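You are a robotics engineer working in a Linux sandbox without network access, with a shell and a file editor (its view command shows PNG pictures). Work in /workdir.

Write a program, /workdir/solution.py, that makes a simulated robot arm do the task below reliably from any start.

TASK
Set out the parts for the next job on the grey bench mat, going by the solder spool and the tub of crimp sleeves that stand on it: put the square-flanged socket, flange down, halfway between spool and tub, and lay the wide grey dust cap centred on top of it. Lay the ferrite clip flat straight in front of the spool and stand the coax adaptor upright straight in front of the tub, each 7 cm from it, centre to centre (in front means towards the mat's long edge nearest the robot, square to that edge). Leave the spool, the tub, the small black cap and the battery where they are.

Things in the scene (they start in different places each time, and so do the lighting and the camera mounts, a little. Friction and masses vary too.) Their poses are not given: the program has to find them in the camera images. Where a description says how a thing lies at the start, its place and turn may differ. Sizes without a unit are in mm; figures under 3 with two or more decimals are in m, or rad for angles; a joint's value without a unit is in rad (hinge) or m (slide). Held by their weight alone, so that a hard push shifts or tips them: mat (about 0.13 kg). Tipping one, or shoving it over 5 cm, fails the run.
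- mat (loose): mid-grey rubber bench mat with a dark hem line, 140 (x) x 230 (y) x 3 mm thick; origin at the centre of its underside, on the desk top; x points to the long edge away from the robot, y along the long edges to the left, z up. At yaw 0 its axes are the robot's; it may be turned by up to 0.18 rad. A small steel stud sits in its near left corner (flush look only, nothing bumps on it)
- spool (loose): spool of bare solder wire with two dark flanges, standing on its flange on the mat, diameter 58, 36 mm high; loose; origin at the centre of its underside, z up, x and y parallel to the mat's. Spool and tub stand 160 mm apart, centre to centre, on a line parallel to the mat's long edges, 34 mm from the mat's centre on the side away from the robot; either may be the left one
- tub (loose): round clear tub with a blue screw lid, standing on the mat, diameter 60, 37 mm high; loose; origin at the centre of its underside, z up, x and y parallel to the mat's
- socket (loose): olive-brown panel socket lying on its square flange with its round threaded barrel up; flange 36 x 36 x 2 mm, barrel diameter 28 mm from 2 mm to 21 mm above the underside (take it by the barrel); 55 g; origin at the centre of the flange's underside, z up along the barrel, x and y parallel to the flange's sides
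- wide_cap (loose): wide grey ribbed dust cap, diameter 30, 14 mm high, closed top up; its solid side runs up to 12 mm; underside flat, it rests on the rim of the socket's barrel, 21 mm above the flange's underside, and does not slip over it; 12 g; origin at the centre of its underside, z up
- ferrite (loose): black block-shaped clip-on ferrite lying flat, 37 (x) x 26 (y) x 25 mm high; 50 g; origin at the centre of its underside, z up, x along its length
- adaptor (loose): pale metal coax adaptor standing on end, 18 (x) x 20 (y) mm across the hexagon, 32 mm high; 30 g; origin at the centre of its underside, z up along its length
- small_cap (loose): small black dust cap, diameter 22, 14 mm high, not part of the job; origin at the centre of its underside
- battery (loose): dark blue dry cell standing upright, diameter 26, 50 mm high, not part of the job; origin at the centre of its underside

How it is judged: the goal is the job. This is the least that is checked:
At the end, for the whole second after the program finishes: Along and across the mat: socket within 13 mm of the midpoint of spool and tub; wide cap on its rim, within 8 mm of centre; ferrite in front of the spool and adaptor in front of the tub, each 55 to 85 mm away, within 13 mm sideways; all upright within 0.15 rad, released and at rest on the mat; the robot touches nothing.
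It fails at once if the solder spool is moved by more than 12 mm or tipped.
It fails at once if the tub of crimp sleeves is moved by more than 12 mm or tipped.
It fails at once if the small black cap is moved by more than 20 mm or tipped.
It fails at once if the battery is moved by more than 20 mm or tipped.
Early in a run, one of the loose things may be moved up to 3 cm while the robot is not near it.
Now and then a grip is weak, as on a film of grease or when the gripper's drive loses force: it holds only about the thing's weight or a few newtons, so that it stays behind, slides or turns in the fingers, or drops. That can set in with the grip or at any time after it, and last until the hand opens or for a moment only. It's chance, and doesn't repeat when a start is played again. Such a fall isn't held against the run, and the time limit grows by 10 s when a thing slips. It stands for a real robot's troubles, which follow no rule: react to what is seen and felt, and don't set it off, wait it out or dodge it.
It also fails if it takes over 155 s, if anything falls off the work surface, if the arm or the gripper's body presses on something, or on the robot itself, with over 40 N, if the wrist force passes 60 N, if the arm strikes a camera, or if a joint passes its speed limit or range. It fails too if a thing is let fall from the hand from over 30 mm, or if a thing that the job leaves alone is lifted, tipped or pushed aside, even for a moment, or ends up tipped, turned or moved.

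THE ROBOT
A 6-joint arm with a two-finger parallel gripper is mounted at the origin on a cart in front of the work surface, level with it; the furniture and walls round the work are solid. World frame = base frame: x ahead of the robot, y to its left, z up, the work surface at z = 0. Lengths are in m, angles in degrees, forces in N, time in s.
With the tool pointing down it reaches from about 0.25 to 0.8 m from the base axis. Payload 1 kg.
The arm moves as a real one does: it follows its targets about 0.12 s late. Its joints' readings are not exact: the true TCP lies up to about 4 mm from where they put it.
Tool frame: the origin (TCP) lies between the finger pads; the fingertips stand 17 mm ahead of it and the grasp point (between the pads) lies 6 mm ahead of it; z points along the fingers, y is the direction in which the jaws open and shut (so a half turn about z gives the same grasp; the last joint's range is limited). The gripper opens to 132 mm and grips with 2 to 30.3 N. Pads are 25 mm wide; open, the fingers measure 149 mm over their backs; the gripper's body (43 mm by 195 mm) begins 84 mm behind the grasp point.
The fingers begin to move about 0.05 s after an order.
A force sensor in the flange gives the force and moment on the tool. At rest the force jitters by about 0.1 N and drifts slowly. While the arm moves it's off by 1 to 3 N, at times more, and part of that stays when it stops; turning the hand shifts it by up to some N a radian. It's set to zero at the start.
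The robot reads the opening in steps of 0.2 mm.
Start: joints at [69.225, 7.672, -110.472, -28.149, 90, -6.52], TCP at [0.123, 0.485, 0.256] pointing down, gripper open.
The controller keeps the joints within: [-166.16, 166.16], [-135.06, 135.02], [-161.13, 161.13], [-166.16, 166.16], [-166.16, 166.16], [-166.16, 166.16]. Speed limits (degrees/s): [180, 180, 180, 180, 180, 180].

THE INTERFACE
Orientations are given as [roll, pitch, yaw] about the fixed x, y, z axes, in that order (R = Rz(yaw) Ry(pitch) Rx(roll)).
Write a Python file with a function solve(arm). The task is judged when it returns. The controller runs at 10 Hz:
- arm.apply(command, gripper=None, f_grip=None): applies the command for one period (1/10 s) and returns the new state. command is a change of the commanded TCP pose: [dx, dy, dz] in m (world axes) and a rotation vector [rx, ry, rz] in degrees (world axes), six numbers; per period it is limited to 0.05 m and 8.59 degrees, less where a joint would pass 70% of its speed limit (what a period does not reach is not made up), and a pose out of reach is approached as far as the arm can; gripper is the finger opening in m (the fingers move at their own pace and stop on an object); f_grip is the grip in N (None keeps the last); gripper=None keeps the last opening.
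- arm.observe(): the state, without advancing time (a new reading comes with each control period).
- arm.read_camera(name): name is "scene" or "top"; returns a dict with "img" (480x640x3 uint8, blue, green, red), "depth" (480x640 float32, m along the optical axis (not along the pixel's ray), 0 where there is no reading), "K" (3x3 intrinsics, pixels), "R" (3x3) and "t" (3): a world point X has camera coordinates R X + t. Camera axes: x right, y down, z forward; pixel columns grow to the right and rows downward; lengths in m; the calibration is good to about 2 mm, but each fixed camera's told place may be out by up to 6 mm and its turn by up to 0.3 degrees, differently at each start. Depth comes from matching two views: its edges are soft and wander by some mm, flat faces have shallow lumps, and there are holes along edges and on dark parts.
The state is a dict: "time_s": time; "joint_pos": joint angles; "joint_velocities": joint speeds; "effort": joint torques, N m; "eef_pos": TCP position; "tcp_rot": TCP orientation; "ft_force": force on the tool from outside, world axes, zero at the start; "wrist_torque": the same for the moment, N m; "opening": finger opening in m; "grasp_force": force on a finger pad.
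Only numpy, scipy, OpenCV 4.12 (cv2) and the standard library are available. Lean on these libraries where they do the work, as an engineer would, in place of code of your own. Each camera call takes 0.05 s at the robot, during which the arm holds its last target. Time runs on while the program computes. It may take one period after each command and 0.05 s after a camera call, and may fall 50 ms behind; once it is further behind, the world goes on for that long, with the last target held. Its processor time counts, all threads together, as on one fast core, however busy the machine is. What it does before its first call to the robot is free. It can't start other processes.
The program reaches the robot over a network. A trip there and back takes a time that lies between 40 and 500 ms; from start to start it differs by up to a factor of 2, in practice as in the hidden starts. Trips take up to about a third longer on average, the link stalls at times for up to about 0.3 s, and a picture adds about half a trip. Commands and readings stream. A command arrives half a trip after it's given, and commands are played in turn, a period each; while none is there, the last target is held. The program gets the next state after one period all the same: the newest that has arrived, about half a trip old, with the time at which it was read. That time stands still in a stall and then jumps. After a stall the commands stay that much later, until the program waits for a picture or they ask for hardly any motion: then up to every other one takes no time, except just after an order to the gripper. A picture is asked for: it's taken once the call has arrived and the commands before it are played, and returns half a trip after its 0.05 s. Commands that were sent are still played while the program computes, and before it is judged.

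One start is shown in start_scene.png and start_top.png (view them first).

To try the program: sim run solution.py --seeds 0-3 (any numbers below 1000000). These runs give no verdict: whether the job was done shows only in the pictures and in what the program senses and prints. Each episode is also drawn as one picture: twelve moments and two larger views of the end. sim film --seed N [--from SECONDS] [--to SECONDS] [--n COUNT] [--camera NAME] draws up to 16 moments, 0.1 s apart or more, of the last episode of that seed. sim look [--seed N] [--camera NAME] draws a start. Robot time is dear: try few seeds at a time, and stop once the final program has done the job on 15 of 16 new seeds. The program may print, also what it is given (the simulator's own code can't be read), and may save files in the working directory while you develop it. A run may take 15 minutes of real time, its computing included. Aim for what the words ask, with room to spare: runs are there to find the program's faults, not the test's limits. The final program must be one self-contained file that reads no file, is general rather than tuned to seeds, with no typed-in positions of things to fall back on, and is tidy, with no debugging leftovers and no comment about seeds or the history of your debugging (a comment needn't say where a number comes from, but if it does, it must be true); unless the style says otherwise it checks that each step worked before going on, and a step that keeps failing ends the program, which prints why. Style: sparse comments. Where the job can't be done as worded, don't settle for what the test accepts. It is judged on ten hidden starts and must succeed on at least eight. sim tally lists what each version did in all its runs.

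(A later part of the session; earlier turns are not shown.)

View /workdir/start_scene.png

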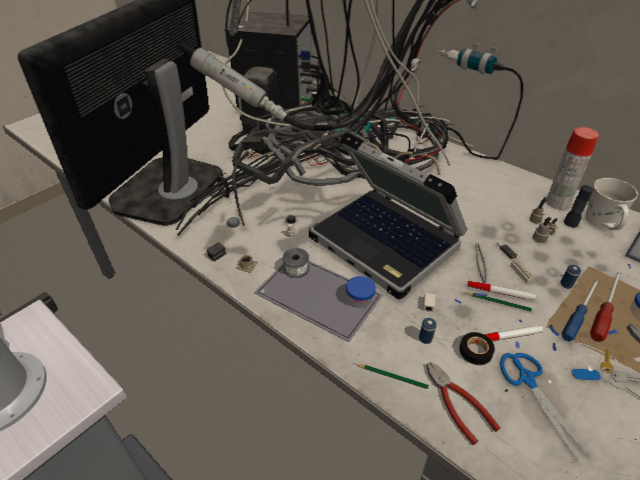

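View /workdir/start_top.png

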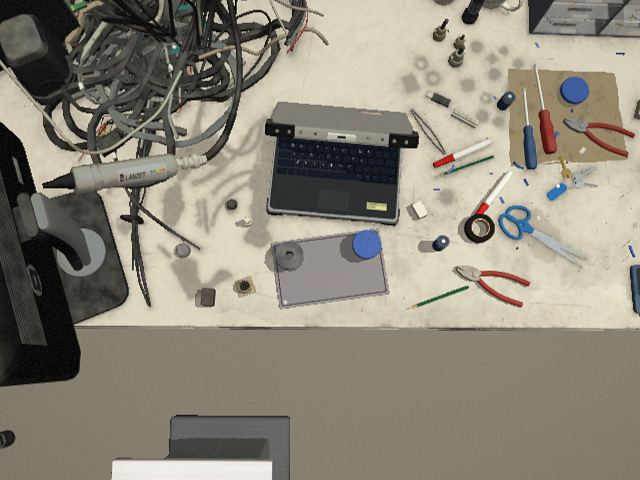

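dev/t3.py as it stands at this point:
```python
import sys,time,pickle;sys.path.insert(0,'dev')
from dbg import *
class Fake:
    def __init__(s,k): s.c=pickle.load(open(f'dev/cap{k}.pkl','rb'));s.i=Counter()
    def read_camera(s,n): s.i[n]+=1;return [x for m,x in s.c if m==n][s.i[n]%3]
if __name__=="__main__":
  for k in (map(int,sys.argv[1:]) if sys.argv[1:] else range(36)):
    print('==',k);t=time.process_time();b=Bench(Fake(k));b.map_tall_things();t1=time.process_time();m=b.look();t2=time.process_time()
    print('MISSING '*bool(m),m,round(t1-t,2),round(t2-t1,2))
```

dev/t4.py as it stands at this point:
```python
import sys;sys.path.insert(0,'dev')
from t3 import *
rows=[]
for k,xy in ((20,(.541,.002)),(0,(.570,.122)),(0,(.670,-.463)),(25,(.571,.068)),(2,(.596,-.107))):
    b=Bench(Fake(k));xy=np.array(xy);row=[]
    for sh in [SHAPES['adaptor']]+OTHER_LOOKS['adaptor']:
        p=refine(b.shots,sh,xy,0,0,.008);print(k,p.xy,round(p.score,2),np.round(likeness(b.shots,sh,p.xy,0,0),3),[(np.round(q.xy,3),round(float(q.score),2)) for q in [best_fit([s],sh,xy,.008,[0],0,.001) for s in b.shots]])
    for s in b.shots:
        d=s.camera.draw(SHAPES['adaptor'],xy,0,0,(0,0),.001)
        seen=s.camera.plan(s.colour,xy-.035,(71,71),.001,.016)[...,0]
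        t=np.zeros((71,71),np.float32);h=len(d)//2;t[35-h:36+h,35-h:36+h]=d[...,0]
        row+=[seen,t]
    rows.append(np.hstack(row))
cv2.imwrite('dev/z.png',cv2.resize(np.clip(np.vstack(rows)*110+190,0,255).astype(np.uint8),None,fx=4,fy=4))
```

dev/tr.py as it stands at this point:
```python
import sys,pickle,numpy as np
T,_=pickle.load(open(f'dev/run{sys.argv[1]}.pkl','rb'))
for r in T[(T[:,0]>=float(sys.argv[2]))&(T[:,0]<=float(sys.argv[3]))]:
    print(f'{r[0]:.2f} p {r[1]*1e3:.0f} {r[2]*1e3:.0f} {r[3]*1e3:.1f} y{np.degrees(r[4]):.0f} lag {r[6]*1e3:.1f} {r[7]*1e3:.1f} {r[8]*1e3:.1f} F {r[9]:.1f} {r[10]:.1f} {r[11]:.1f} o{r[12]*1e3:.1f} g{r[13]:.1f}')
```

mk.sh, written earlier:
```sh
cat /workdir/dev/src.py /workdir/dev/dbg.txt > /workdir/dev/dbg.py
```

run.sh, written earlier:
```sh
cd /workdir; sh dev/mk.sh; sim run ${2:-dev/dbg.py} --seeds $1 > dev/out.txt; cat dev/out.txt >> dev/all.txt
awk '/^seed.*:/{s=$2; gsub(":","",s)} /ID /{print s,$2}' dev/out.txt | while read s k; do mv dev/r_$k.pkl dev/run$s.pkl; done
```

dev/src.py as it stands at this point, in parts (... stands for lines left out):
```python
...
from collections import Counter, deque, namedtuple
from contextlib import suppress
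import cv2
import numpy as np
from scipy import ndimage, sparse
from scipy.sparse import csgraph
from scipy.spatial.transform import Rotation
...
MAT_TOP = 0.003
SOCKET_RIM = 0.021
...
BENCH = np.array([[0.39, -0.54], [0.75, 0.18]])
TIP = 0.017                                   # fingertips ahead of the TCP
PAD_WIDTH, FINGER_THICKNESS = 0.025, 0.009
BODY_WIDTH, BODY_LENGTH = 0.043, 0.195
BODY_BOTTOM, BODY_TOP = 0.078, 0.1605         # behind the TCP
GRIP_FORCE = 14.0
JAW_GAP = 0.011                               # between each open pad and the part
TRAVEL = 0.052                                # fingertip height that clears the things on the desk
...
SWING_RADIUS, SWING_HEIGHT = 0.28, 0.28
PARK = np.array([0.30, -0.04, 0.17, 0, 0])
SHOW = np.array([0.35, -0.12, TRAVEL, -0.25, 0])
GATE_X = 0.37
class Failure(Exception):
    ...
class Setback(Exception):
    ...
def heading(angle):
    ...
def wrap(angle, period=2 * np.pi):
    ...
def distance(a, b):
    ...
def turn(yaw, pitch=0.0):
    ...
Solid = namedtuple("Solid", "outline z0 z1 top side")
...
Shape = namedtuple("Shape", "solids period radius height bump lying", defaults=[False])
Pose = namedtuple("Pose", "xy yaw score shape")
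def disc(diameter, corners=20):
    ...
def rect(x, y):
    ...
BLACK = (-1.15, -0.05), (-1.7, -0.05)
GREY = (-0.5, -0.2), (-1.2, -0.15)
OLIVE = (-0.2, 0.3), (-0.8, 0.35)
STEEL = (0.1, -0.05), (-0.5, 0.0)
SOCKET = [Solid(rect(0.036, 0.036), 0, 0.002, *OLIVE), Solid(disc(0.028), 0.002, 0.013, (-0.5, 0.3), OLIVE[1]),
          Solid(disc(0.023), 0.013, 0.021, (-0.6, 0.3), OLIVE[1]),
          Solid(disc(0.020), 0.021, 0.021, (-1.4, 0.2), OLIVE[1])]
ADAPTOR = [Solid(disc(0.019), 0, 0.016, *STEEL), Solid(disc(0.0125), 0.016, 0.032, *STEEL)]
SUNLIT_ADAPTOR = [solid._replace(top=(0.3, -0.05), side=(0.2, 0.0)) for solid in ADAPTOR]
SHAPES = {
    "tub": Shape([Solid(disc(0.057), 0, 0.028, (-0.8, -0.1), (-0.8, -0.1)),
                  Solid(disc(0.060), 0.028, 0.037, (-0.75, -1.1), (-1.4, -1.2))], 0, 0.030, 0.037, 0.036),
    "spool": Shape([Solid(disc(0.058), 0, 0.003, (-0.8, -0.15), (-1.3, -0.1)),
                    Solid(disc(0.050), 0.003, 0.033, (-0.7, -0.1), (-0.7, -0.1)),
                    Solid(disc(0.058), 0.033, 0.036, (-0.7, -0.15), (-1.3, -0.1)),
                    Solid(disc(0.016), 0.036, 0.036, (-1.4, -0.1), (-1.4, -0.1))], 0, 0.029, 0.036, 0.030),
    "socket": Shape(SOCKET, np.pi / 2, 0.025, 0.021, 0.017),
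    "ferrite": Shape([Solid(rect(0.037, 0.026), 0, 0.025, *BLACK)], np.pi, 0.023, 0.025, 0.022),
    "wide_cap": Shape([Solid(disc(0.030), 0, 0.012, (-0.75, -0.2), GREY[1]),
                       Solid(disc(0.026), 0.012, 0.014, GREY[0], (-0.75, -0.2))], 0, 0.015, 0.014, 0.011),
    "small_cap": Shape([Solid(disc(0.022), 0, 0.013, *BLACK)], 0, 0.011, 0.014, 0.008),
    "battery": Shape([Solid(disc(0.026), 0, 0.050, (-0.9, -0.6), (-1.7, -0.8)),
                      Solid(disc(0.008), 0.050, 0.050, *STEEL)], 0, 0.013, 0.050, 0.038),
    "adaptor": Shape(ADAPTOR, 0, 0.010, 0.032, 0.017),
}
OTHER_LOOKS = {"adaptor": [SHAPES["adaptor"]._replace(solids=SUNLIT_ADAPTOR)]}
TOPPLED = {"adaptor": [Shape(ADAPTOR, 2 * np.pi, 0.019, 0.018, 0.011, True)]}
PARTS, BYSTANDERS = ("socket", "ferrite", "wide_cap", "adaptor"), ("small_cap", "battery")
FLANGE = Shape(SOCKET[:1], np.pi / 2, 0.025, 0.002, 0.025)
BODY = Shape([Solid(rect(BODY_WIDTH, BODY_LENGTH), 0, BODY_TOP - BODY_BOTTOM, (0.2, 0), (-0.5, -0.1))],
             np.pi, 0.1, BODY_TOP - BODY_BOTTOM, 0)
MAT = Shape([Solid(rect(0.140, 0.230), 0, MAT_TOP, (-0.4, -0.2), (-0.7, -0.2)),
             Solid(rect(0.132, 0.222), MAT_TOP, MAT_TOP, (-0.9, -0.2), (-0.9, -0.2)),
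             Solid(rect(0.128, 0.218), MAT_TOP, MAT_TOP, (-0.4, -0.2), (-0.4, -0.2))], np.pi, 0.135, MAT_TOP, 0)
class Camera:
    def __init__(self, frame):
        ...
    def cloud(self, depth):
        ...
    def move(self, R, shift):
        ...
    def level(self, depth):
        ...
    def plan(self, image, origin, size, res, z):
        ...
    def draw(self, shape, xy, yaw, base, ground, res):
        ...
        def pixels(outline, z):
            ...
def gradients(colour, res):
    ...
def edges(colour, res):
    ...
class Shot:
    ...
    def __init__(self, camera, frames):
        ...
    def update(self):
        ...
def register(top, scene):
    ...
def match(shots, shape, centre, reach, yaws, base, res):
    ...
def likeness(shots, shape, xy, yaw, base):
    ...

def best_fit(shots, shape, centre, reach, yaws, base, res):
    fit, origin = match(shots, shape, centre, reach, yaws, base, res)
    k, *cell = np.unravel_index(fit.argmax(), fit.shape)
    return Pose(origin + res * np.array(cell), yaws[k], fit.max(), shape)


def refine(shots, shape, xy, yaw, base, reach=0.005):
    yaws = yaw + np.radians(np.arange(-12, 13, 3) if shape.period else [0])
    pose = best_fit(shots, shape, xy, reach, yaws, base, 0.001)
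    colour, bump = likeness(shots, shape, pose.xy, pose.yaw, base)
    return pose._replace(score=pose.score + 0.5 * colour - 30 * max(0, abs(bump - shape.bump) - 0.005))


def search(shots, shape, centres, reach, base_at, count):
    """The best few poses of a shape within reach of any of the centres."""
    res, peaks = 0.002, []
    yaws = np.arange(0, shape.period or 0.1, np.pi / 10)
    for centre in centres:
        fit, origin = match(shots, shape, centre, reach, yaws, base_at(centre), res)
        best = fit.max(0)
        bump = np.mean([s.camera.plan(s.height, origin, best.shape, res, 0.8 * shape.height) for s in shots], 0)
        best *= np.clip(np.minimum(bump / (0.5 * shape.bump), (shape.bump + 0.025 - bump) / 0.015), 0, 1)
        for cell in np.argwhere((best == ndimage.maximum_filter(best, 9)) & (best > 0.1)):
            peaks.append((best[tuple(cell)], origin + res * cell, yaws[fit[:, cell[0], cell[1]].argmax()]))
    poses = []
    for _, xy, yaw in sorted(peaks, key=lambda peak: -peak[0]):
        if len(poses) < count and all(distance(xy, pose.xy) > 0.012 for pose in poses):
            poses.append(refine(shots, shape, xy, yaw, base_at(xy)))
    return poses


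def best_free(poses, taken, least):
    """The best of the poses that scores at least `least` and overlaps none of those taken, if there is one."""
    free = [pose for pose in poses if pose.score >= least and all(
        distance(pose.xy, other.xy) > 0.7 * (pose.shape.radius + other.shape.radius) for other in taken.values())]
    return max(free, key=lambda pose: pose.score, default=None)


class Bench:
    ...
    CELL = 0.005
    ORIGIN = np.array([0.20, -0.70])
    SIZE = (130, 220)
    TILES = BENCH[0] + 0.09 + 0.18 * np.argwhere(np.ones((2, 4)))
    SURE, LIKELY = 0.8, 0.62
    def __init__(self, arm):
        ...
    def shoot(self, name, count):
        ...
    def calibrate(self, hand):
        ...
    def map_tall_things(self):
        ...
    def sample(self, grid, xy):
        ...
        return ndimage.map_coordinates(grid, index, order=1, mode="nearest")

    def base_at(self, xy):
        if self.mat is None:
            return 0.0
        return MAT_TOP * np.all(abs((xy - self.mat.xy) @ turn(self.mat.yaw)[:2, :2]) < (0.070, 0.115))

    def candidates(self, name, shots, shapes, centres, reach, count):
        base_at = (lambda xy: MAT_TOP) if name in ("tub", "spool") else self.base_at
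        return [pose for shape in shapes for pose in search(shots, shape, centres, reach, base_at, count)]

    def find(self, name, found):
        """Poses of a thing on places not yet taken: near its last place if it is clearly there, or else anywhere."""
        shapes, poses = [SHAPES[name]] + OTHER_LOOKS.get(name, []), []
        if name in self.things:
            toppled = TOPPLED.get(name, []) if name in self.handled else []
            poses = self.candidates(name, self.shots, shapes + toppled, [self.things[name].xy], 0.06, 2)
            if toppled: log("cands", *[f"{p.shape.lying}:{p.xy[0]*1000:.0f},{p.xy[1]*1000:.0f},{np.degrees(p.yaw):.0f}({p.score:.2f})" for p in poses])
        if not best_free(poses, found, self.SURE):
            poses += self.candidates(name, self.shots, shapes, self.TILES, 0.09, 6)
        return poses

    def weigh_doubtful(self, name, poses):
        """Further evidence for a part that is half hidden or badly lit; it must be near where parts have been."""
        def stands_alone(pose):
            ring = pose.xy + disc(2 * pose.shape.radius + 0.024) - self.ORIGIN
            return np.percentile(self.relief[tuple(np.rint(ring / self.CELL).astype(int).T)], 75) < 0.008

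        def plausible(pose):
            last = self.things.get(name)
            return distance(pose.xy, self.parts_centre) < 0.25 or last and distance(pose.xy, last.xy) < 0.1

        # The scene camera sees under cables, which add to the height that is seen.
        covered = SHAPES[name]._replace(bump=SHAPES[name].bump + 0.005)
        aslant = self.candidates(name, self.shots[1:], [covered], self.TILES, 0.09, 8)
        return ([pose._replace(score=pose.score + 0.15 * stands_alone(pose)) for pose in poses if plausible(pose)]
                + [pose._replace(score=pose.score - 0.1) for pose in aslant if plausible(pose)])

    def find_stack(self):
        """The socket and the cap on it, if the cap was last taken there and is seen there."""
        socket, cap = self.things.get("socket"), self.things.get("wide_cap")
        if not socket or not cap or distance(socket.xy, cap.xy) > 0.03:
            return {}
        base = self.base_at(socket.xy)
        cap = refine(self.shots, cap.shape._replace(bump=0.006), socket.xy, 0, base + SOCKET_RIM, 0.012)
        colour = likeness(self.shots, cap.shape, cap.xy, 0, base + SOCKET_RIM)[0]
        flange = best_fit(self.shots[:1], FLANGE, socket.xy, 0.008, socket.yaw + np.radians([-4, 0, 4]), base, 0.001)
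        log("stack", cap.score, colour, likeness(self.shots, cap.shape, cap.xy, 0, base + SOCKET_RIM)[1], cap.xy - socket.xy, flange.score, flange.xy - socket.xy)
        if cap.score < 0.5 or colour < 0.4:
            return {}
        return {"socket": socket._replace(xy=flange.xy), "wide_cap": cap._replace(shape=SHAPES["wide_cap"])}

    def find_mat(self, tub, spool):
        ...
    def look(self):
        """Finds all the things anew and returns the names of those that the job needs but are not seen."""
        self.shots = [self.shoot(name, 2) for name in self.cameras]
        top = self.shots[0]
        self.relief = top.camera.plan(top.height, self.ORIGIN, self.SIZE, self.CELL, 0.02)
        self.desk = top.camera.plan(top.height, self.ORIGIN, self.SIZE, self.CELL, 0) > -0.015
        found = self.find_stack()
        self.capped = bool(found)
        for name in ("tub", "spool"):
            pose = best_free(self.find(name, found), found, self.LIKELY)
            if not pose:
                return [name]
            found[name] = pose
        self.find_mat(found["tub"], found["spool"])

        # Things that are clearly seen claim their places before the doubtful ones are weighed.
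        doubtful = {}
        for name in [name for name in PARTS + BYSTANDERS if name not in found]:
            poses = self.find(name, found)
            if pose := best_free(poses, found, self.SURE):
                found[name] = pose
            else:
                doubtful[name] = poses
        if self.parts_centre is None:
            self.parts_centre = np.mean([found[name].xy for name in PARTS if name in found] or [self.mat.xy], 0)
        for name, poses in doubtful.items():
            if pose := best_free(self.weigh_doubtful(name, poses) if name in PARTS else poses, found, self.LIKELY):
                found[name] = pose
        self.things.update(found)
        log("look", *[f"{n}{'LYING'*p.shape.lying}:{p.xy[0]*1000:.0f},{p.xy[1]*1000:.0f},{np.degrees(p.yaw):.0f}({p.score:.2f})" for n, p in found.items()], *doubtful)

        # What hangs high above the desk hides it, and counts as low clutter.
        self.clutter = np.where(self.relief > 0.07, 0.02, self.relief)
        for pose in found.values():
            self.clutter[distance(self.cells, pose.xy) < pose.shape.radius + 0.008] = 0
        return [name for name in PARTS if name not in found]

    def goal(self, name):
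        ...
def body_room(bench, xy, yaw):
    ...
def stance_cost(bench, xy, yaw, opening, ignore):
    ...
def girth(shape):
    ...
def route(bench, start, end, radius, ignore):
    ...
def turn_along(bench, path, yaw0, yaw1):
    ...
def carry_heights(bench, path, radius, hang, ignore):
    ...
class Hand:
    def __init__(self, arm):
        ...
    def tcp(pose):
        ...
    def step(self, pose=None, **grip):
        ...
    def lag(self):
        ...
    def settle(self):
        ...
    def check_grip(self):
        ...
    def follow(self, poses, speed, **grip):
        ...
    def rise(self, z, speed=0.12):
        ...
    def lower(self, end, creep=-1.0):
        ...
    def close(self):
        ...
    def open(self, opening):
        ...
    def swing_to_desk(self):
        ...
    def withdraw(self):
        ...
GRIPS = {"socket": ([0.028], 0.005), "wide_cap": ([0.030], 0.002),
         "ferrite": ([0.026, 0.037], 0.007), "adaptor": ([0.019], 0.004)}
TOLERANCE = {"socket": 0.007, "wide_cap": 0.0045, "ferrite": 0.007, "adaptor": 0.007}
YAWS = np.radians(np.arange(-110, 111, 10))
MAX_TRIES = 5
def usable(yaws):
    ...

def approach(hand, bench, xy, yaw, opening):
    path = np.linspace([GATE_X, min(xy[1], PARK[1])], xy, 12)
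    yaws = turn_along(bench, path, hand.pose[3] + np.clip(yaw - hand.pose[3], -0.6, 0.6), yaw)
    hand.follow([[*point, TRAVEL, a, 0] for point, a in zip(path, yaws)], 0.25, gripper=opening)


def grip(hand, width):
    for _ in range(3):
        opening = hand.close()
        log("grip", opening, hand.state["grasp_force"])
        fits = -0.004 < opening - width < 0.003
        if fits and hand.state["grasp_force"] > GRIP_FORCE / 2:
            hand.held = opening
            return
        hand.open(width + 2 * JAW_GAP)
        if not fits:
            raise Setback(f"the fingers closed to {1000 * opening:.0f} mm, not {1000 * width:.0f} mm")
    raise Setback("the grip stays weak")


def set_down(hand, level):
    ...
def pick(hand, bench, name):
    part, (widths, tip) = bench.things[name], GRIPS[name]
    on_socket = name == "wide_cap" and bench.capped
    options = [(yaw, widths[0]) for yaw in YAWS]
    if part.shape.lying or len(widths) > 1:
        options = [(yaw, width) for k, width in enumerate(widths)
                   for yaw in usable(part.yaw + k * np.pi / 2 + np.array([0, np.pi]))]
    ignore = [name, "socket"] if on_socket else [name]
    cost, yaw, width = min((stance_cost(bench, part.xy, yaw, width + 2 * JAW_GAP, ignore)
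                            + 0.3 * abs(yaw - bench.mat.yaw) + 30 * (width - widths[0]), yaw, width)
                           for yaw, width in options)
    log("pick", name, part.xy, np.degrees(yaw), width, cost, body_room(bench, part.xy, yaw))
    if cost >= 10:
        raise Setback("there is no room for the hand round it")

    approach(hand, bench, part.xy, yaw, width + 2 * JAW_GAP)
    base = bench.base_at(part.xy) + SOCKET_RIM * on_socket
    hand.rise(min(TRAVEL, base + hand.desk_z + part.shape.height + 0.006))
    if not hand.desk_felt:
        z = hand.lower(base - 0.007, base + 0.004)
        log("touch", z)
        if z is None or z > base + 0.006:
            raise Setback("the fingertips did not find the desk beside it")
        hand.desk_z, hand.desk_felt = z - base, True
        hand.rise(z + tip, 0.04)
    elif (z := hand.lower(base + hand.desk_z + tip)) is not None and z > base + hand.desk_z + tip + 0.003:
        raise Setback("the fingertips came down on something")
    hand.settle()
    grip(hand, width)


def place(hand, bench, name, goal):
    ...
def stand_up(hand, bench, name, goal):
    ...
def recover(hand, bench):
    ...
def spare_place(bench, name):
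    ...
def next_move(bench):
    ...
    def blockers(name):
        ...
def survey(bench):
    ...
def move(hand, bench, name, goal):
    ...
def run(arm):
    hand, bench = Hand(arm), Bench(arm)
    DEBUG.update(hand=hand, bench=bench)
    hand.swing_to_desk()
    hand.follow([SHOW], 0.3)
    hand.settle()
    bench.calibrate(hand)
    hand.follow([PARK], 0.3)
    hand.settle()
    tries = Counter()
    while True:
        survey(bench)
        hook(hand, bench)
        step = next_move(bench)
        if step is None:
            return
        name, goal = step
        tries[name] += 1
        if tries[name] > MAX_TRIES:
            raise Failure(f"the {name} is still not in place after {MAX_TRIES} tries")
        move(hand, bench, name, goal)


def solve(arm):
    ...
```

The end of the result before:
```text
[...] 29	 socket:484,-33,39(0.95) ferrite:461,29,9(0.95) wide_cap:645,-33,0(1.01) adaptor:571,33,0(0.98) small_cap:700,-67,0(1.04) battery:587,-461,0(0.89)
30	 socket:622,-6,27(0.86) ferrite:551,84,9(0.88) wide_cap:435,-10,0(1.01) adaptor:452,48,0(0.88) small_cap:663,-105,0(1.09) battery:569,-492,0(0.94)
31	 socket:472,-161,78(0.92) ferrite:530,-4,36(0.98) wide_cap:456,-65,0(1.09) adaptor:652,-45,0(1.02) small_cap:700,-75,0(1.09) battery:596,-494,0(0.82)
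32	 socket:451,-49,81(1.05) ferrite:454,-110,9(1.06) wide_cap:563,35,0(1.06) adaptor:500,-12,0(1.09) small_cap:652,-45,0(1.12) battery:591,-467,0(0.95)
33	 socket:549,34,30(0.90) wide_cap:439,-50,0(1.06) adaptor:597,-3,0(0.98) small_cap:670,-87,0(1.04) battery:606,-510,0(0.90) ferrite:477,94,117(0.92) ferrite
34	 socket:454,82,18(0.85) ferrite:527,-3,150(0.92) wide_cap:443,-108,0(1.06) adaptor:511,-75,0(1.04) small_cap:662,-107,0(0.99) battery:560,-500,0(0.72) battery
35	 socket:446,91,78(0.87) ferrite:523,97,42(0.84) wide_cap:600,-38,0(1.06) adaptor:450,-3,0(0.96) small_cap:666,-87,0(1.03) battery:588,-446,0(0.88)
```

```bash
cd /workdir; python - <<'E'
s=open('dev/src.py').read()
def rep(a,b):
    global s
    assert a in s,a
    s=s.replace(a,b)
def between(a,b,new):
    global s
    i=s.index(a);j=s.index(b,i) if b else len(s);s=s[:i]+new+s[j:]
rep('def search(shots, shape, centres, reach, base_at, count):\n    """The best few poses of a shape within reach of any of the centres."""','''def apart(xy, shape, taken):
    return all(distance(xy, other.xy) > 0.8 * (shape.radius + other.shape.radius) for other in taken.values())


def search(shots, shape, centres, reach, base_at, count, taken):
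    """The best few poses of a shape within reach of any of the centres, off the poses already taken."""''')
rep("if len(poses) < count and all(","if len(poses) < count and apart(xy, shape, taken) and all(")
between('    free = [pose for pose in poses if pose.score >= least','    return max(free','    free = [pose for pose in poses if pose.score >= least and apart(pose.xy, pose.shape, taken)]\n')
rep("centres, reach, count):\n        base_at","centres, reach, count, taken):\n        base_at")
rep("reach, base_at, count)]","reach, base_at, count, taken)]")
rep("0.06, 2)","0.06, 2, found)");rep("self.TILES, 0.09, 6)","self.TILES, 0.09, 4, found)")
between('    def weigh_doubtful','    def find_stack','''    def stands_alone(self, pose):
        return np.percentile(self.sample(self.relief, pose.xy + disc(2 * pose.shape.radius + 0.024)), 85) < 0.01

    def find_doubtful(self, name, poses, found):
        """Weighs further evidence for a part that is half hidden or badly lit."""
        shapes = [SHAPES[name]] + OTHER_LOOKS.get(name, [])
        tiles = self.TILES[distance(self.TILES, self.parts_centre) < 0.25]
        poses = poses + self.candidates(name, self.shots, shapes, tiles, 0.09, 12, found)
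        poses = [pose._replace(score=pose.score + 0.15 * self.stands_alone(pose)) for pose in poses]
        # The scene camera sees under cables, which add to the height that is seen.
        covered = SHAPES[name]._replace(bump=SHAPES[name].bump + 0.005)
        poses += [pose._replace(score=pose.score - 0.1)
                  for pose in self.candidates(name, self.shots[1:], [covered], tiles, 0.09, 8, found)]
        last = self.things.get(name)
        return [pose for pose in poses
                if distance(pose.xy, self.parts_centre) < 0.25 or last and distance(pose.xy, last.xy) < 0.1]

''')
rep('''            if pose := best_free(self.weigh_doubtful(name, poses) if name in PARTS else poses, found, self.LIKELY):
''','''            poses = self.find_doubtful(name, poses, found) if name in PARTS else filter(self.stands_alone, poses)
            if pose := best_free(poses, found, self.LIKELY):
''')
open('dev/src.py','w').write(s)
E
sh dev/mk.sh; cat > dev/t6.py <<'E'
import sys;sys.path.insert(0,'dev')
from t3 import *
from multiprocessing import Pool
def f(k):
    b=Bench(Fake(k));b.map_tall_things();t=time.process_time();b.look();print(k,time.process_time()-t);o=np.array([.41,-.05]);r=.0005;s=b.shots[0]
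    im=np.clip(s.camera.plan(s.image,o,(400,420),r,.02),0,255).astype(np.uint8)
    for n,p in b.things.items():
        for so in p.shape.solids[:1]:
            q=(so.outline@turn(p.yaw)[:2,:2].T+p.xy-o)/r
            cv2.polylines(im,[q[:,::-1].astype(np.int32)],True,(0,0,255))
    return im[::-1,::-1]
ims=Pool(4).map(f,[0,20,33,14,35,2,19,9])
cv2.imwrite('dev/z.png',np.vstack([np.hstack(ims[:4]),np.hstack(ims[4:])]))
E
OMP_NUM_THREADS=1 python dev/t6.py | grep -v mat
```

View /workdir/dev/z.png

```text
 look tub:578,-222,0(0.90) spool:549,-380,0(0.96) socket:575,-52,24(0.92) ferrite:492,58,30(0.98) wide_cap:488,-42,0(1.05) small_cap:646,-85,0(1.04) battery:583,-514,0(0.88) adaptor:574,126,0(0.73) adaptor
0 3.508787173
 look tub:565,-269,0(0.95) spool:539,-110,0(0.94) socket:446,91,78(0.87) ferrite:523,97,42(0.84) wide_cap:600,-38,0(1.06) adaptor:450,-3,0(0.96) small_cap:666,-87,0(1.03) battery:588,-446,0(0.88)
35 3.2421282689999993
 look tub:568,-323,0(0.91) spool:547,-164,0(0.89) ferrite:547,17,18(0.87) wide_cap:469,-15,0(1.02) adaptor:454,-66,0(0.95) small_cap:681,-26,0(0.99) battery:606,-483,0(0.86) socket:510,112,9(0.67) socket
14 4.45591194
 look tub:583,-207,0(0.99) spool:559,-366,0(0.98) socket:458,50,39(0.92) ferrite:545,98,165(0.91) wide_cap:473,-12,0(1.06) adaptor:596,-107,0(0.83) small_cap:682,-27,0(1.13) battery:602,-454,0(0.99)
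2 2.9585964859999994
 look tub:557,-378,0(0.85) spool:555,-217,0(0.91) ferrite:457,25,18(0.85) wide_cap:454,-90,0(0.92) small_cap:635,-91,0(1.11) socket:552,-95,21(0.91) adaptor:539,-1,0(0.75) battery:589,-479,0(0.66) socket adaptor battery
20 5.280670146
 look tub:566,-324,0(1.05) spool:551,-164,0(1.07) socket:538,-15,0(0.99) ferrite:461,17,45(1.11) wide_cap:491,-73,0(1.10) adaptor:669,-54,0(1.07) battery:555,-466,0(1.03) small_cap
9 3.1026648430000003
 look tub:587,-89,0(0.97) spool:572,-249,0(0.93) socket:549,34,30(0.90) wide_cap:439,-50,0(1.06) adaptor:597,-3,0(0.98) small_cap:670,-87,0(1.04) battery:606,-510,0(0.90) ferrite:477,94,117(0.92) ferrite
33 4.592045891000001
 look tub:544,-360,0(1.04) spool:569,-202,0(0.98) socket:518,-130,3(0.98) ferrite:546,103,45(0.89) wide_cap:458,75,0(1.03) adaptor:443,-50,0(1.00) small_cap:632,-59,0(1.07) battery:570,-444,0(1.01)
19 3.1760985649999993
```

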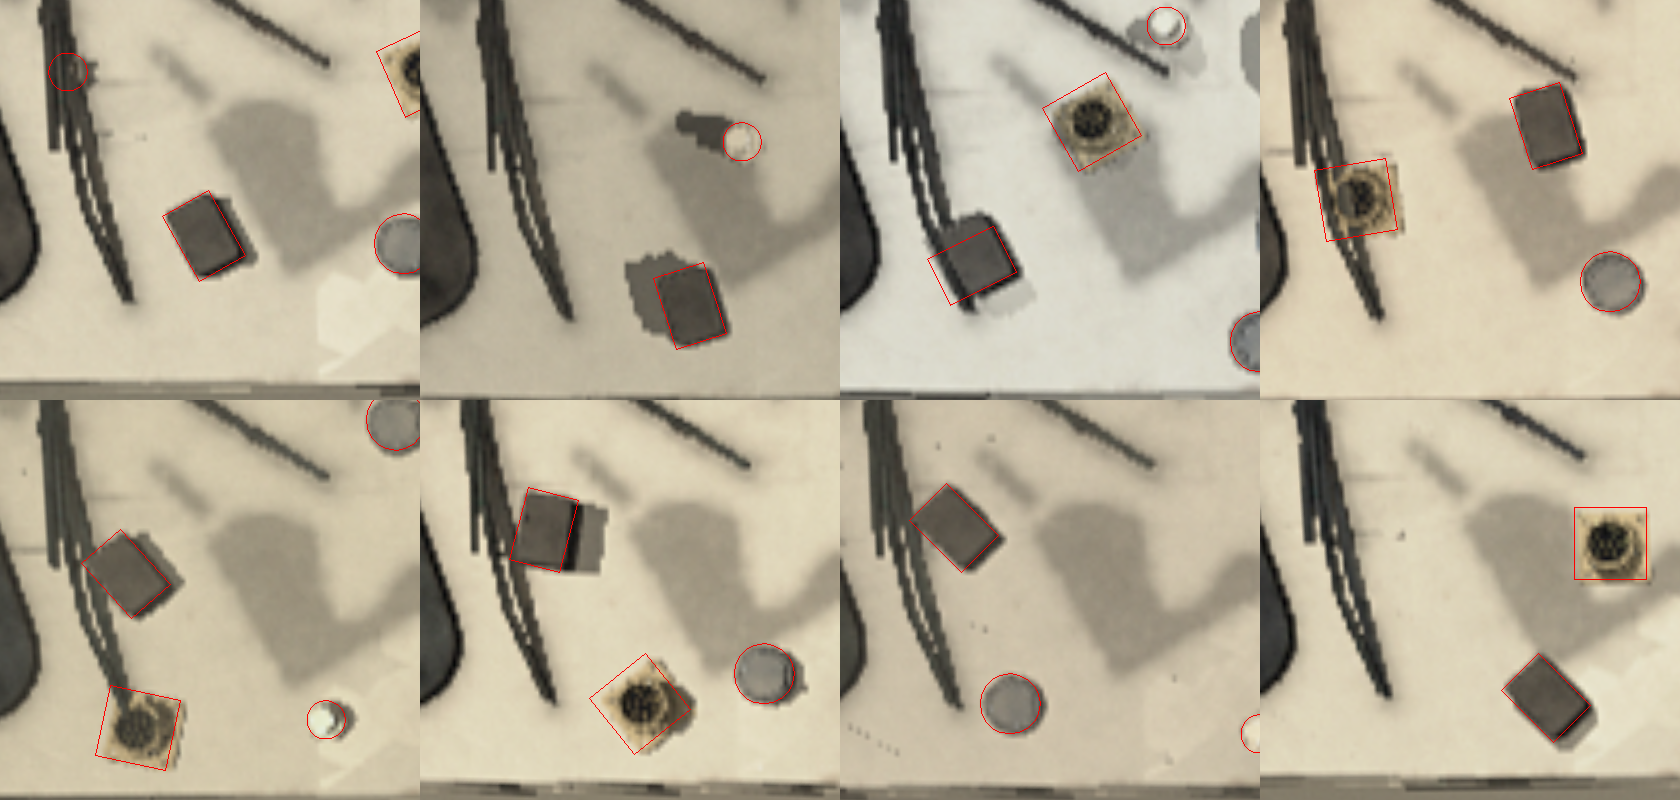

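```bash
cd /workdir; cat > dev/ed.py <<'E'
s=open('/workdir/dev/src.py').read()
def rep(a,b):
    global s
    assert a in s,a
    s=s.replace(a,b)
def between(a,b,new):
    global s
    i=s.index(a);j=s.index(b,i) if b else len(s);s=s[:i]+new+s[j:]
def save(): open('/workdir/dev/src.py','w').write(s)
E
cd dev; python - <<'E'
from ed import *
rep('''            poses.append(refine(shots, shape, xy, yaw, base_at(xy)))
''','''            # An oblong shape may fit nearly as well when turned by half its period.
            turns = [0, shape.period / 2] if shape.period >= np.pi else [0]
            poses.append(max((refine(shots, shape, xy, yaw + extra, base_at(xy), 0.008) for extra in turns),
                             key=lambda pose: pose.score))
''')
rep("def grip(hand, width):","def grip(hand, widths):\n    before = hand.state[\"opening\"]")
rep("fits = -0.004 < opening - width < 0.003","fits = any(-0.004 < opening - width < 0.003 for width in widths)")
rep("hand.open(width + 2 * JAW_GAP)\n        if not","hand.open(before)\n        if not")
rep(''' mm, not {1000 * width:.0f} mm")''',''' mm, which is not its width")''')
rep("    hand.settle()\n    grip(hand, width)","    hand.settle()\n    grip(hand, widths)")
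rep("    grip(hand, width)\n    hand.rise(floor","    grip(hand, [width])\n    hand.rise(floor")
rep("base, reach=0.005):","base, reach):")
save()
E
cd ..; sh dev/mk.sh; cat > dev/t4.py <<'E'
import sys;sys.path.insert(0,'dev')
from t3 import *
b=Bench(Fake(33))
for y in (27,117):
  for sh in (b.shots,b.shots[:1],b.shots[1:]):
    p=refine(sh,SHAPES['ferrite'],np.array([.479,.092]),np.radians(y),0,.008);print(p[:3],likeness(sh,p.shape,p.xy,p.yaw,0))
E
python dev/t4.py; sh dev/run.sh 0-3; cat dev/out.txt
```

```text
(array([0.483, 0.093]), np.float64(0.5235987755982988), np.float64(0.7533971299654143)) (np.float64(0.5173675464939868), np.float32(0.027059227))
(array([0.483, 0.093]), np.float64(0.47123889803846897), np.float64(0.8540596971492664)) (np.float64(0.6921768058500084), np.float32(0.028498359))
(array([0.483, 0.091]), np.float64(0.5759586531581288), np.float64(0.7329378941358995)) (np.float64(0.37346570068634966), np.float32(0.025532283))
(array([0.477, 0.094]), np.float64(2.0420352248333655), np.float64(0.7727213837316195)) (np.float64(0.49449545892289465), np.float32(0.026681926))
(array([0.476, 0.094]), np.float64(2.0943951023931953), np.float64(0.7803281299183475)) (np.float64(0.6476300573666308), np.float32(0.02774291))
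(array([0.478, 0.094]), np.float64(2.0420352248333655), np.float64(0.7793976319994252)) (np.float64(0.34662573599134316), np.float32(0.025561271))
seed 0: ran (62.46 s, 8.75 s of it while the program computed)
  peaks (forces smoothed over 0.04 s; joint_speed as a share of its limit): {'wrist_N': 23.79, 'joint_speed': 0.46}
  printed:
    5.0 calib [-0.005 -0.001] 0.6029
    6.5 mat [0. 0.] 0.0 0.5849
    6.5 look tub:573,-223,0(0.91) spool:544,-381,0(0.96) socket:570,-53,24(0.92) ferrite:487,57,30(0.98) wide_cap:492,-30,0(1.04) small_cap:641,-86,0(1.04) battery:578,-515,0(0.88) adaptor:569,125,0(0.73) adaptor
    6.5 pick socket [ 0.57  -0.053] -10.0 0.028 0.0021 0.1061
    16.3 touch -0.0023
    17.9 grip 0.0265 14.0043
    17.9 place socket [ 0.5585 -0.302 ] 45.5994 36 0.0237 0.0914
    25.2 false contact
    socket: the arm did not go down
    52.4 look tub:573,-223,0(0.91) spool:544,-381,0(0.96) ferrite:487,57,30(0.98) wide_cap:492,-30,0(1.03) small_cap:641,-86,0(1.04) battery:578,-515,0(0.88) adaptor:569,125,0(0.73) socket adaptor
    52.4 look tub:573,-223,0(0.91) spool:544,-381,0(0.96) ferrite:487,57,30(0.98) wide_cap:492,-30,0(1.04) small_cap:641,-86,0(1.05) battery:578,-515,0(0.88) adaptor:569,125,0(0.73) socket adaptor
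    52.4 look tub:573,-223,0(0.91) spool:544,-381,0(0.97) ferrite:487,57,30(0.98) wide_cap:492,-30,0(1.04) small_cap:641,-86,0(1.04) battery:578,-515,0(0.88) adaptor:569,125,0(0.73) socket adaptor
    Stopped: cannot find the socket
    ID 3b0d7e
seed 1: ran (58.96 s, 6.76 s of it while the program computed)
  peaks (forces smoothed over 0.04 s; joint_speed as a share of its limit): {'wrist_N': 32.12, 'joint_speed': 0.46}
  printed:
    4.9 calib [ 0.003 -0.007] 0.605
    6.5 mat [0. 0.] 0.0 0.5458
    6.5 look tub:549,-183,0(1.02) spool:575,-340,0(1.02) socket:465,-96,63(0.97) ferrite:542,9,39(1.05) wide_cap:563,-91,0(1.09) adaptor:453,30,0(1.00) small_cap:644,-95,0(1.10) battery:587,-466,0(0.98)
    6.5 pick socket [ 0.465 -0.096] 10.0 0.028 0.0031 0.183
    15.0 touch -0.0019
    16.5 grip 0.0265 13.9146
    16.5 place socket [ 0.562  -0.2615] -43.5969 35 0.0241 0.1017
    22.6 false contact
    socket: the arm did not go down
    50.2 look tub:549,-183,0(1.02) spool:575,-340,0(1.02) ferrite:542,9,39(1.06) wide_cap:563,-91,0(1.09) adaptor:453,30,0(1.00) small_cap:644,-95,0(1.10) battery:587,-466,0(0.97) socket
    50.2 look tub:549,-183,0(1.02) spool:575,-340,0(1.02) ferrite:542,9,39(1.05) wide_cap:563,-91,0(1.09) adaptor:453,30,0(1.00) small_cap:644,-95,0(1.10) battery:587,-466,0(0.97) socket
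    50.2 look tub:549,-183,0(1.02) spool:575,-340,0(1.03) ferrite:542,9,39(1.05) wide_cap:563,-91,0(1.09) adaptor:453,30,0(1.00) small_cap:644,-95,0(1.10) battery:587,-466,0(0.97) socket
    Stopped: cannot find the socket
    ID d79dc1
seed 2: ran (63.13 s, 7.42 s of it while the program computed)
  peaks (forces smoothed over 0.04 s; joint_speed as a share of its limit): {'wrist_N': 31.02, 'joint_speed': 0.46}
  printed:
    5.2 calib [-0.006 -0.001] 0.4508
    6.9 mat [0. 0.] 0.0 0.5134
    6.9 look tub:577,-208,0(1.00) spool:553,-367,0(0.95) socket:452,49,39(0.92) ferrite:549,123,168(0.86) wide_cap:467,-13,0(1.05) adaptor:590,-108,0(0.84) small_cap:676,-28,0(1.14) battery:596,-455,0(0.99)
    6.9 pick socket [0.452 0.049] -40.0 0.028 0.1645 0.0585
    16.3 touch -0.0018
    18.0 grip 0.0265 13.9123
    18.0 place socket [ 0.565  -0.2875] -87.5836 62 0.0242 0.0439
    26.4 false contact
    socket: the arm did not go down
    53.4 look tub:577,-208,0(1.00) spool:554,-367,0(0.97) ferrite:549,123,168(0.87) wide_cap:467,-13,0(1.06) adaptor:590,-108,0(0.83) small_cap:676,-28,0(1.14) battery:596,-455,0(0.99) socket
    53.4 look tub:577,-208,0(1.00) spool:554,-367,0(0.97) ferrite:549,123,168(0.83) wide_cap:467,-13,0(1.06) adaptor:590,-108,0(0.82) small_cap:676,-28,0(1.14) battery:596,-455,0(0.99) socket
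    53.4 look tub:577,-208,0(1.00) spool:553,-367,0(0.95) ferrite:549,123,168(0.86) wide_cap:467,-13,0(1.06) adaptor:590,-108,0(0.84) small_cap:676,-28,0(1.13) battery:596,-455,0(0.99) socket
    Stopped: cannot find the socket
    ID d7e658
seed 3: ran (113.84 s, 17.26 s of it while the program computed)
  peaks (forces smoothed over 0.04 s; joint_speed as a share of its limit): {'wrist_N': 16.62, 'joint_speed': 0.46}
  printed:
    5.1 calib [-0.002  0.005] 0.6404
    6.7 mat [0. 0.] 0.0 0.5047
    6.7 look tub:562,-188,0(1.07) spool:567,-348,0(1.02) ferrite:571,-45,27(1.09) wide_cap:484,14,0(1.11) adaptor:482,-55,0(1.01) small_cap:630,-89,0(1.08) battery:568,-462,0(0.97) socket:510,104,12(0.72) socket
    6.7 pick ferrite [ 0.571 -0.045] 27.0 0.026 0.132 0.0912
    17.5 touch -0.0022
    19.2 grip 0.0259 13.9126
    19.2 place ferrite [ 0.497  -0.3502] 1.7899 54 0.0278 0.0912
    26.2 false contact
    ferrite: the arm did not go down
    53.6 look tub:562,-188,0(1.07) spool:567,-348,0(1.02) wide_cap:484,14,0(1.11) adaptor:482,-55,0(1.01) small_cap:630,-89,0(1.08) battery:568,-462,0(0.97) socket:510,104,12(0.72) ferrite:552,179,15(0.69) socket ferrite
    53.6 pick socket [0.51  0.104] 70.0 0.028 0.379 0.0426
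    64.4 grip 0.0265 13.9402
    64.4 place socket [ 0.5645 -0.268 ] 59.7899 65 0.0238 0.0426
    72.7 false contact
    socket: the arm did not go down
    99.9 look tub:562,-188,0(1.07) spool:567,-348,0(1.02) wide_cap:484,14,0(1.11) adaptor:482,-55,0(1.01) small_cap:630,-89,0(1.08) battery:568,-462,0(0.97) ferrite:550,178,15(0.69) socket ferrite
    99.9 look tub:562,-188,0(1.07) spool:567,-348,0(1.02) wide_cap:484,14,0(1.11) adaptor:482,-55,0(1.01) small_cap:630,-89,0(1.08) battery:568,-462,0(0.97) ferrite:551,179,15(0.69) socket ferrite
    99.9 look tub:562,-188,0(1.07) spool:567,-348,0(1.02) wide_cap:484,14,0(1.11) adaptor:482,-55,0(1.01) small_cap:630,-89,0(1.08) battery:568,-462,0(0.97) ferrite:550,178,15(0.69) socket ferrite
    Stopped: cannot find the socket
    ID 50b238
seed 0 drawn, picture: /workdir/pics/film_47_0.png
seed 1 drawn, picture: /workdir/pics/film_47_1.png
seed 2 drawn, picture: /workdir/pics/film_47_2.png
seed 3 drawn, picture: /workdir/pics/film_47_3.png
4 run
```

```bash
cd /workdir; python dev/tr.py 1 21.2 24.2; echo; python dev/tr.py 3 24.8 27.5;  python dev/tr.py 3 47 54 | awk 'NR%4==0'
```

```text
21.23 p 562 -262 7.5 y-44 lag 0.2 0.2 3.2 F -8.1 3.6 -0.5 o26.5 g13.9
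21.34 p 562 -262 7.5 y-44 lag 0.1 0.2 1.5 F -8.2 3.7 -0.6 o26.5 g13.9
21.43 p 562 -262 6.9 y-44 lag -0.0 0.2 1.2 F -8.3 3.6 -0.1 o26.5 g13.9
21.52 p 562 -262 6.3 y-44 lag 0.0 0.2 1.6 F -8.1 3.7 -0.2 o26.5 g13.9
21.63 p 562 -262 5.7 y-44 lag 0.2 0.2 2.0 F -7.8 3.4 0.1 o26.5 g13.9
21.73 p 562 -262 5.4 y-44 lag 0.1 0.2 1.7 F -8.0 3.3 0.1 o26.5 g13.9
21.83 p 562 -262 4.8 y-44 lag 0.1 0.2 1.6 F -8.0 3.7 0.2 o26.5 g13.9
21.93 p 562 -262 4.2 y-44 lag 0.3 0.1 2.1 F -8.5 3.9 1.0 o26.5 g13.9
22.04 p 562 -262 3.9 y-44 lag 0.6 -0.1 2.2 F -8.6 4.1 3.1 o26.5 g14.0
22.13 p 562 -262 7.4 y-44 lag 0.9 -0.3 -1.2 F -8.9 4.4 5.4 o26.5 g14.2
22.23 p 562 -262 7.4 y-44 lag 1.2 -0.4 -1.3 F -9.1 4.1 5.9 o26.5 g14.2
22.33 p 562 -262 7.4 y-44 lag 1.2 -0.4 -1.3 F -8.6 3.8 6.4 o26.5 g14.2
22.43 p 562 -262 7.4 y-44 lag 1.1 -0.4 -1.3 F -7.1 2.9 5.4 o26.5 g14.2
22.54 p 562 -262 7.4 y-44 lag 1.0 -0.4 -1.2 F -7.0 3.3 5.8 o26.5 g14.2
22.63 p 562 -262 7.4 y-44 lag 1.0 -0.4 -1.3 F -7.1 2.9 5.6 o26.5 g14.2
22.73 p 562 -262 6.8 y-44 lag 1.0 -0.4 -0.6 F -7.1 2.8 5.4 o26.5 g14.2
22.82 p 562 -262 6.2 y-44 lag 1.0 -0.4 -0.0 F -6.9 3.0 5.4 o26.5 g14.2
22.93 p 562 -262 5.6 y-44 lag 1.0 -0.4 0.6 F -6.8 3.1 5.5 o26.5 g14.2
23.03 p 562 -262 5.0 y-44 lag 1.0 -0.4 1.2 F -7.0 2.9 5.4 o26.5 g14.2
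23.13 p 562 -262 4.4 y-44 lag 1.0 -0.4 1.8 F -7.9 3.5 5.5 o26.5 g14.2
23.23 p 562 -262 3.8 y-44 lag 1.0 -0.4 2.3 F -7.9 3.5 5.6 o26.5 g14.2
23.33 p 562 -262 3.8 y-44 lag 1.1 -0.4 2.3 F -9.0 4.1 5.2 o26.5 g14.1
23.43 p 562 -262 3.8 y-44 lag 1.2 -0.5 2.3 F -9.4 4.5 7.5 o26.5 g14.3
23.53 p 562 -262 3.8 y-44 lag 1.3 -0.5 2.3 F -9.6 4.4 7.8 o26.5 g14.3
23.63 p 562 -262 3.8 y-44 lag 1.3 -0.5 2.3 F -9.7 4.4 7.7 o26.5 g14.3
23.74 p 562 -262 3.8 y-44 lag 1.3 -0.5 2.3 F -9.6 4.5 7.7 o26.5 g14.3
23.83 p 562 -262 3.8 y-44 lag 1.3 -0.5 2.3 F -9.5 4.2 8.0 o26.5 g14.3
23.93 p 562 -262 3.8 y-44 lag 1.3 -0.5 2.3 F -9.6 4.6 7.8 o26.5 g14.3
24.04 p 562 -262 3.8 y-44 lag 1.3 -0.5 2.3 F -9.6 4.6 7.8 o26.5 g14.3
24.13 p 562 -262 3.8 y-44 lag 1.3 -0.5 2.3 F -9.5 4.5 8.0 o26.5 g14.3

24.81 p 497 -350 10.4 y2 lag 0.1 0.0 3.2 F 0.2 -2.0 -1.0 o25.9 g13.9
24.90 p 497 -350 9.2 y2 lag 0.1 0.0 2.9 F 0.3 -1.8 -0.7 o25.9 g13.9
25.01 p 497 -350 9.2 y2 lag -0.0 0.1 1.7 F 0.2 -1.6 -0.5 o25.9 g13.9
25.11 p 497 -350 8.6 y2 lag -0.0 0.1 1.5 F 0.4 -1.4 -0.7 o25.9 g13.9
25.21 p 497 -350 8.0 y2 lag -0.1 0.2 1.5 F 0.2 -2.0 -0.6 o25.9 g13.9
25.31 p 497 -350 7.4 y2 lag 0.0 0.1 1.9 F 0.2 -1.9 -0.7 o25.9 g13.9
25.41 p 497 -350 7.1 y2 lag 0.2 -0.0 1.9 F 0.3 -1.6 -0.7 o25.9 g13.9
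25.51 p 497 -350 6.7 y2 lag 0.2 -0.0 1.7 F 0.1 -2.0 0.9 o25.9 g13.9
25.60 p 497 -350 6.1 y2 lag 0.4 -0.2 2.3 F -0.5 -1.4 2.1 o25.9 g13.9
25.70 p 497 -350 9.6 y2 lag 0.6 -0.4 -1.2 F -1.0 -1.2 4.7 o25.9 g13.9
25.81 p 497 -350 9.6 y2 lag 0.9 -0.7 -1.2 F -1.0 -0.4 6.1 o25.9 g13.9
25.90 p 497 -350 9.6 y2 lag 0.9 -0.7 -1.2 F -0.8 -1.0 6.3 o25.9 g13.9
26.01 p 497 -350 9.6 y2 lag 0.9 -0.7 -1.2 F 0.5 -2.0 5.9 o25.9 g13.9
26.11 p 497 -350 9.6 y2 lag 0.9 -0.7 -1.2 F 0.4 -2.1 6.3 o25.9 g13.9
26.20 p 497 -350 9.6 y2 lag 0.9 -0.7 -1.2 F 0.3 -2.0 6.5 o25.9 g13.9
26.29 p 497 -350 9.0 y2 lag 0.9 -0.7 -0.6 F 0.3 -1.9 6.3 o25.9 g13.9
26.41 p 497 -350 8.4 y2 lag 0.9 -0.7 -0.0 F 0.4 -1.8 6.6 o25.9 g13.9
26.49 p 497 -350 7.8 y2 lag 0.9 -0.7 0.6 F 0.7 -2.0 6.5 o25.9 g13.9
26.61 p 497 -350 7.2 y2 lag 0.9 -0.7 1.2 F 0.4 -2.0 6.1 o25.9 g13.9
26.71 p 497 -350 6.6 y2 lag 0.9 -0.7 1.8 F 0.8 -2.0 6.3 o25.9 g13.9
26.81 p 497 -350 6.0 y2 lag 0.9 -0.7 2.3 F -0.2 -1.2 6.3 o25.9 g13.9
26.90 p 497 -350 6.0 y2 lag 0.9 -0.7 2.3 F -1.7 -0.5 6.0 o25.9 g13.9
27.00 p 497 -350 6.0 y2 lag 1.0 -0.8 2.3 F -1.2 -0.7 6.8 o25.9 g13.9
27.10 p 497 -350 6.0 y2 lag 1.1 -0.8 2.3 F -1.7 -0.0 7.4 o25.9 g13.9
27.20 p 497 -350 6.0 y2 lag 1.1 -0.8 2.3 F -1.8 -0.3 7.2 o25.9 g13.9
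27.30 p 497 -350 6.0 y2 lag 1.1 -0.8 2.3 F -1.8 -0.4 7.3 o25.9 g13.9
27.41 p 497 -350 6.0 y2 lag 1.1 -0.8 2.3 F -1.8 -0.5 7.3 o25.9 g13.9
27.50 p 497 -350 6.0 y2 lag 1.1 -0.8 2.3 F -1.4 0.0 7.1 o25.9 g13.9
47.30 p 497 -350 6.0 y2 lag 1.1 -0.8 2.3 F -1.4 -0.3 7.4 o25.9 g13.9
47.70 p 497 -350 6.0 y2 lag 1.1 -0.8 2.3 F -1.3 -0.2 7.8 o25.9 g13.9
48.11 p 497 -350 6.0 y2 lag 1.1 -0.8 2.3 F -1.5 -0.4 7.5 o25.9 g13.9
48.51 p 497 -350 6.0 y2 lag 1.1 -0.8 2.3 F -1.6 -0.4 7.5 o25.9 g13.9
48.91 p 497 -350 6.0 y2 lag 1.1 -0.8 2.3 F -1.3 -0.2 7.7 o25.9 g13.9
49.31 p 497 -350 6.0 y2 lag 1.1 -0.8 2.3 F -1.5 -0.2 7.7 o25.9 g13.9
49.70 p 497 -350 6.0 y2 lag 1.1 -0.8 2.3 F -1.6 -0.2 7.5 o25.9 g13.9
50.11 p 497 -350 6.0 y2 lag 1.1 -0.8 2.3 F -1.7 -0.3 7.6 o25.9 g13.9
50.50 p 497 -350 6.0 y2 lag 1.1 -0.8 2.3 F -1.5 -0.1 7.8 o25.9 g13.9
50.89 p 497 -350 9.9 y2 lag 1.1 -0.8 -1.5 F -1.3 -0.1 7.6 o25.9 g13.9
51.31 p 497 -350 48.2 y2 lag 0.7 -0.5 -24.8 F 0.7 -2.0 -1.7 o25.9 g13.9
51.71 p 439 -350 52.0 y2 lag 53.2 1.4 0.6 F 1.9 -1.1 -0.9 o25.9 g13.9
52.09 p 360 -306 68.6 y2 lag 38.8 -39.1 -16.3 F -1.4 -2.8 -1.4 o25.9 g13.9
52.51 p 336 -200 109.2 y2 lag 13.0 -65.0 -23.9 F -0.2 -1.3 -0.4 o25.9 g13.9
52.91 p 312 -93 149.7 y2 lag 13.5 -64.6 -23.9 F 0.7 -2.1 -0.1 o25.9 g13.9
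53.30 p 300 -40 170.0 y2 lag 3.9 -18.7 -5.7 F 0.6 -0.9 -1.2 o25.9 g13.9
```

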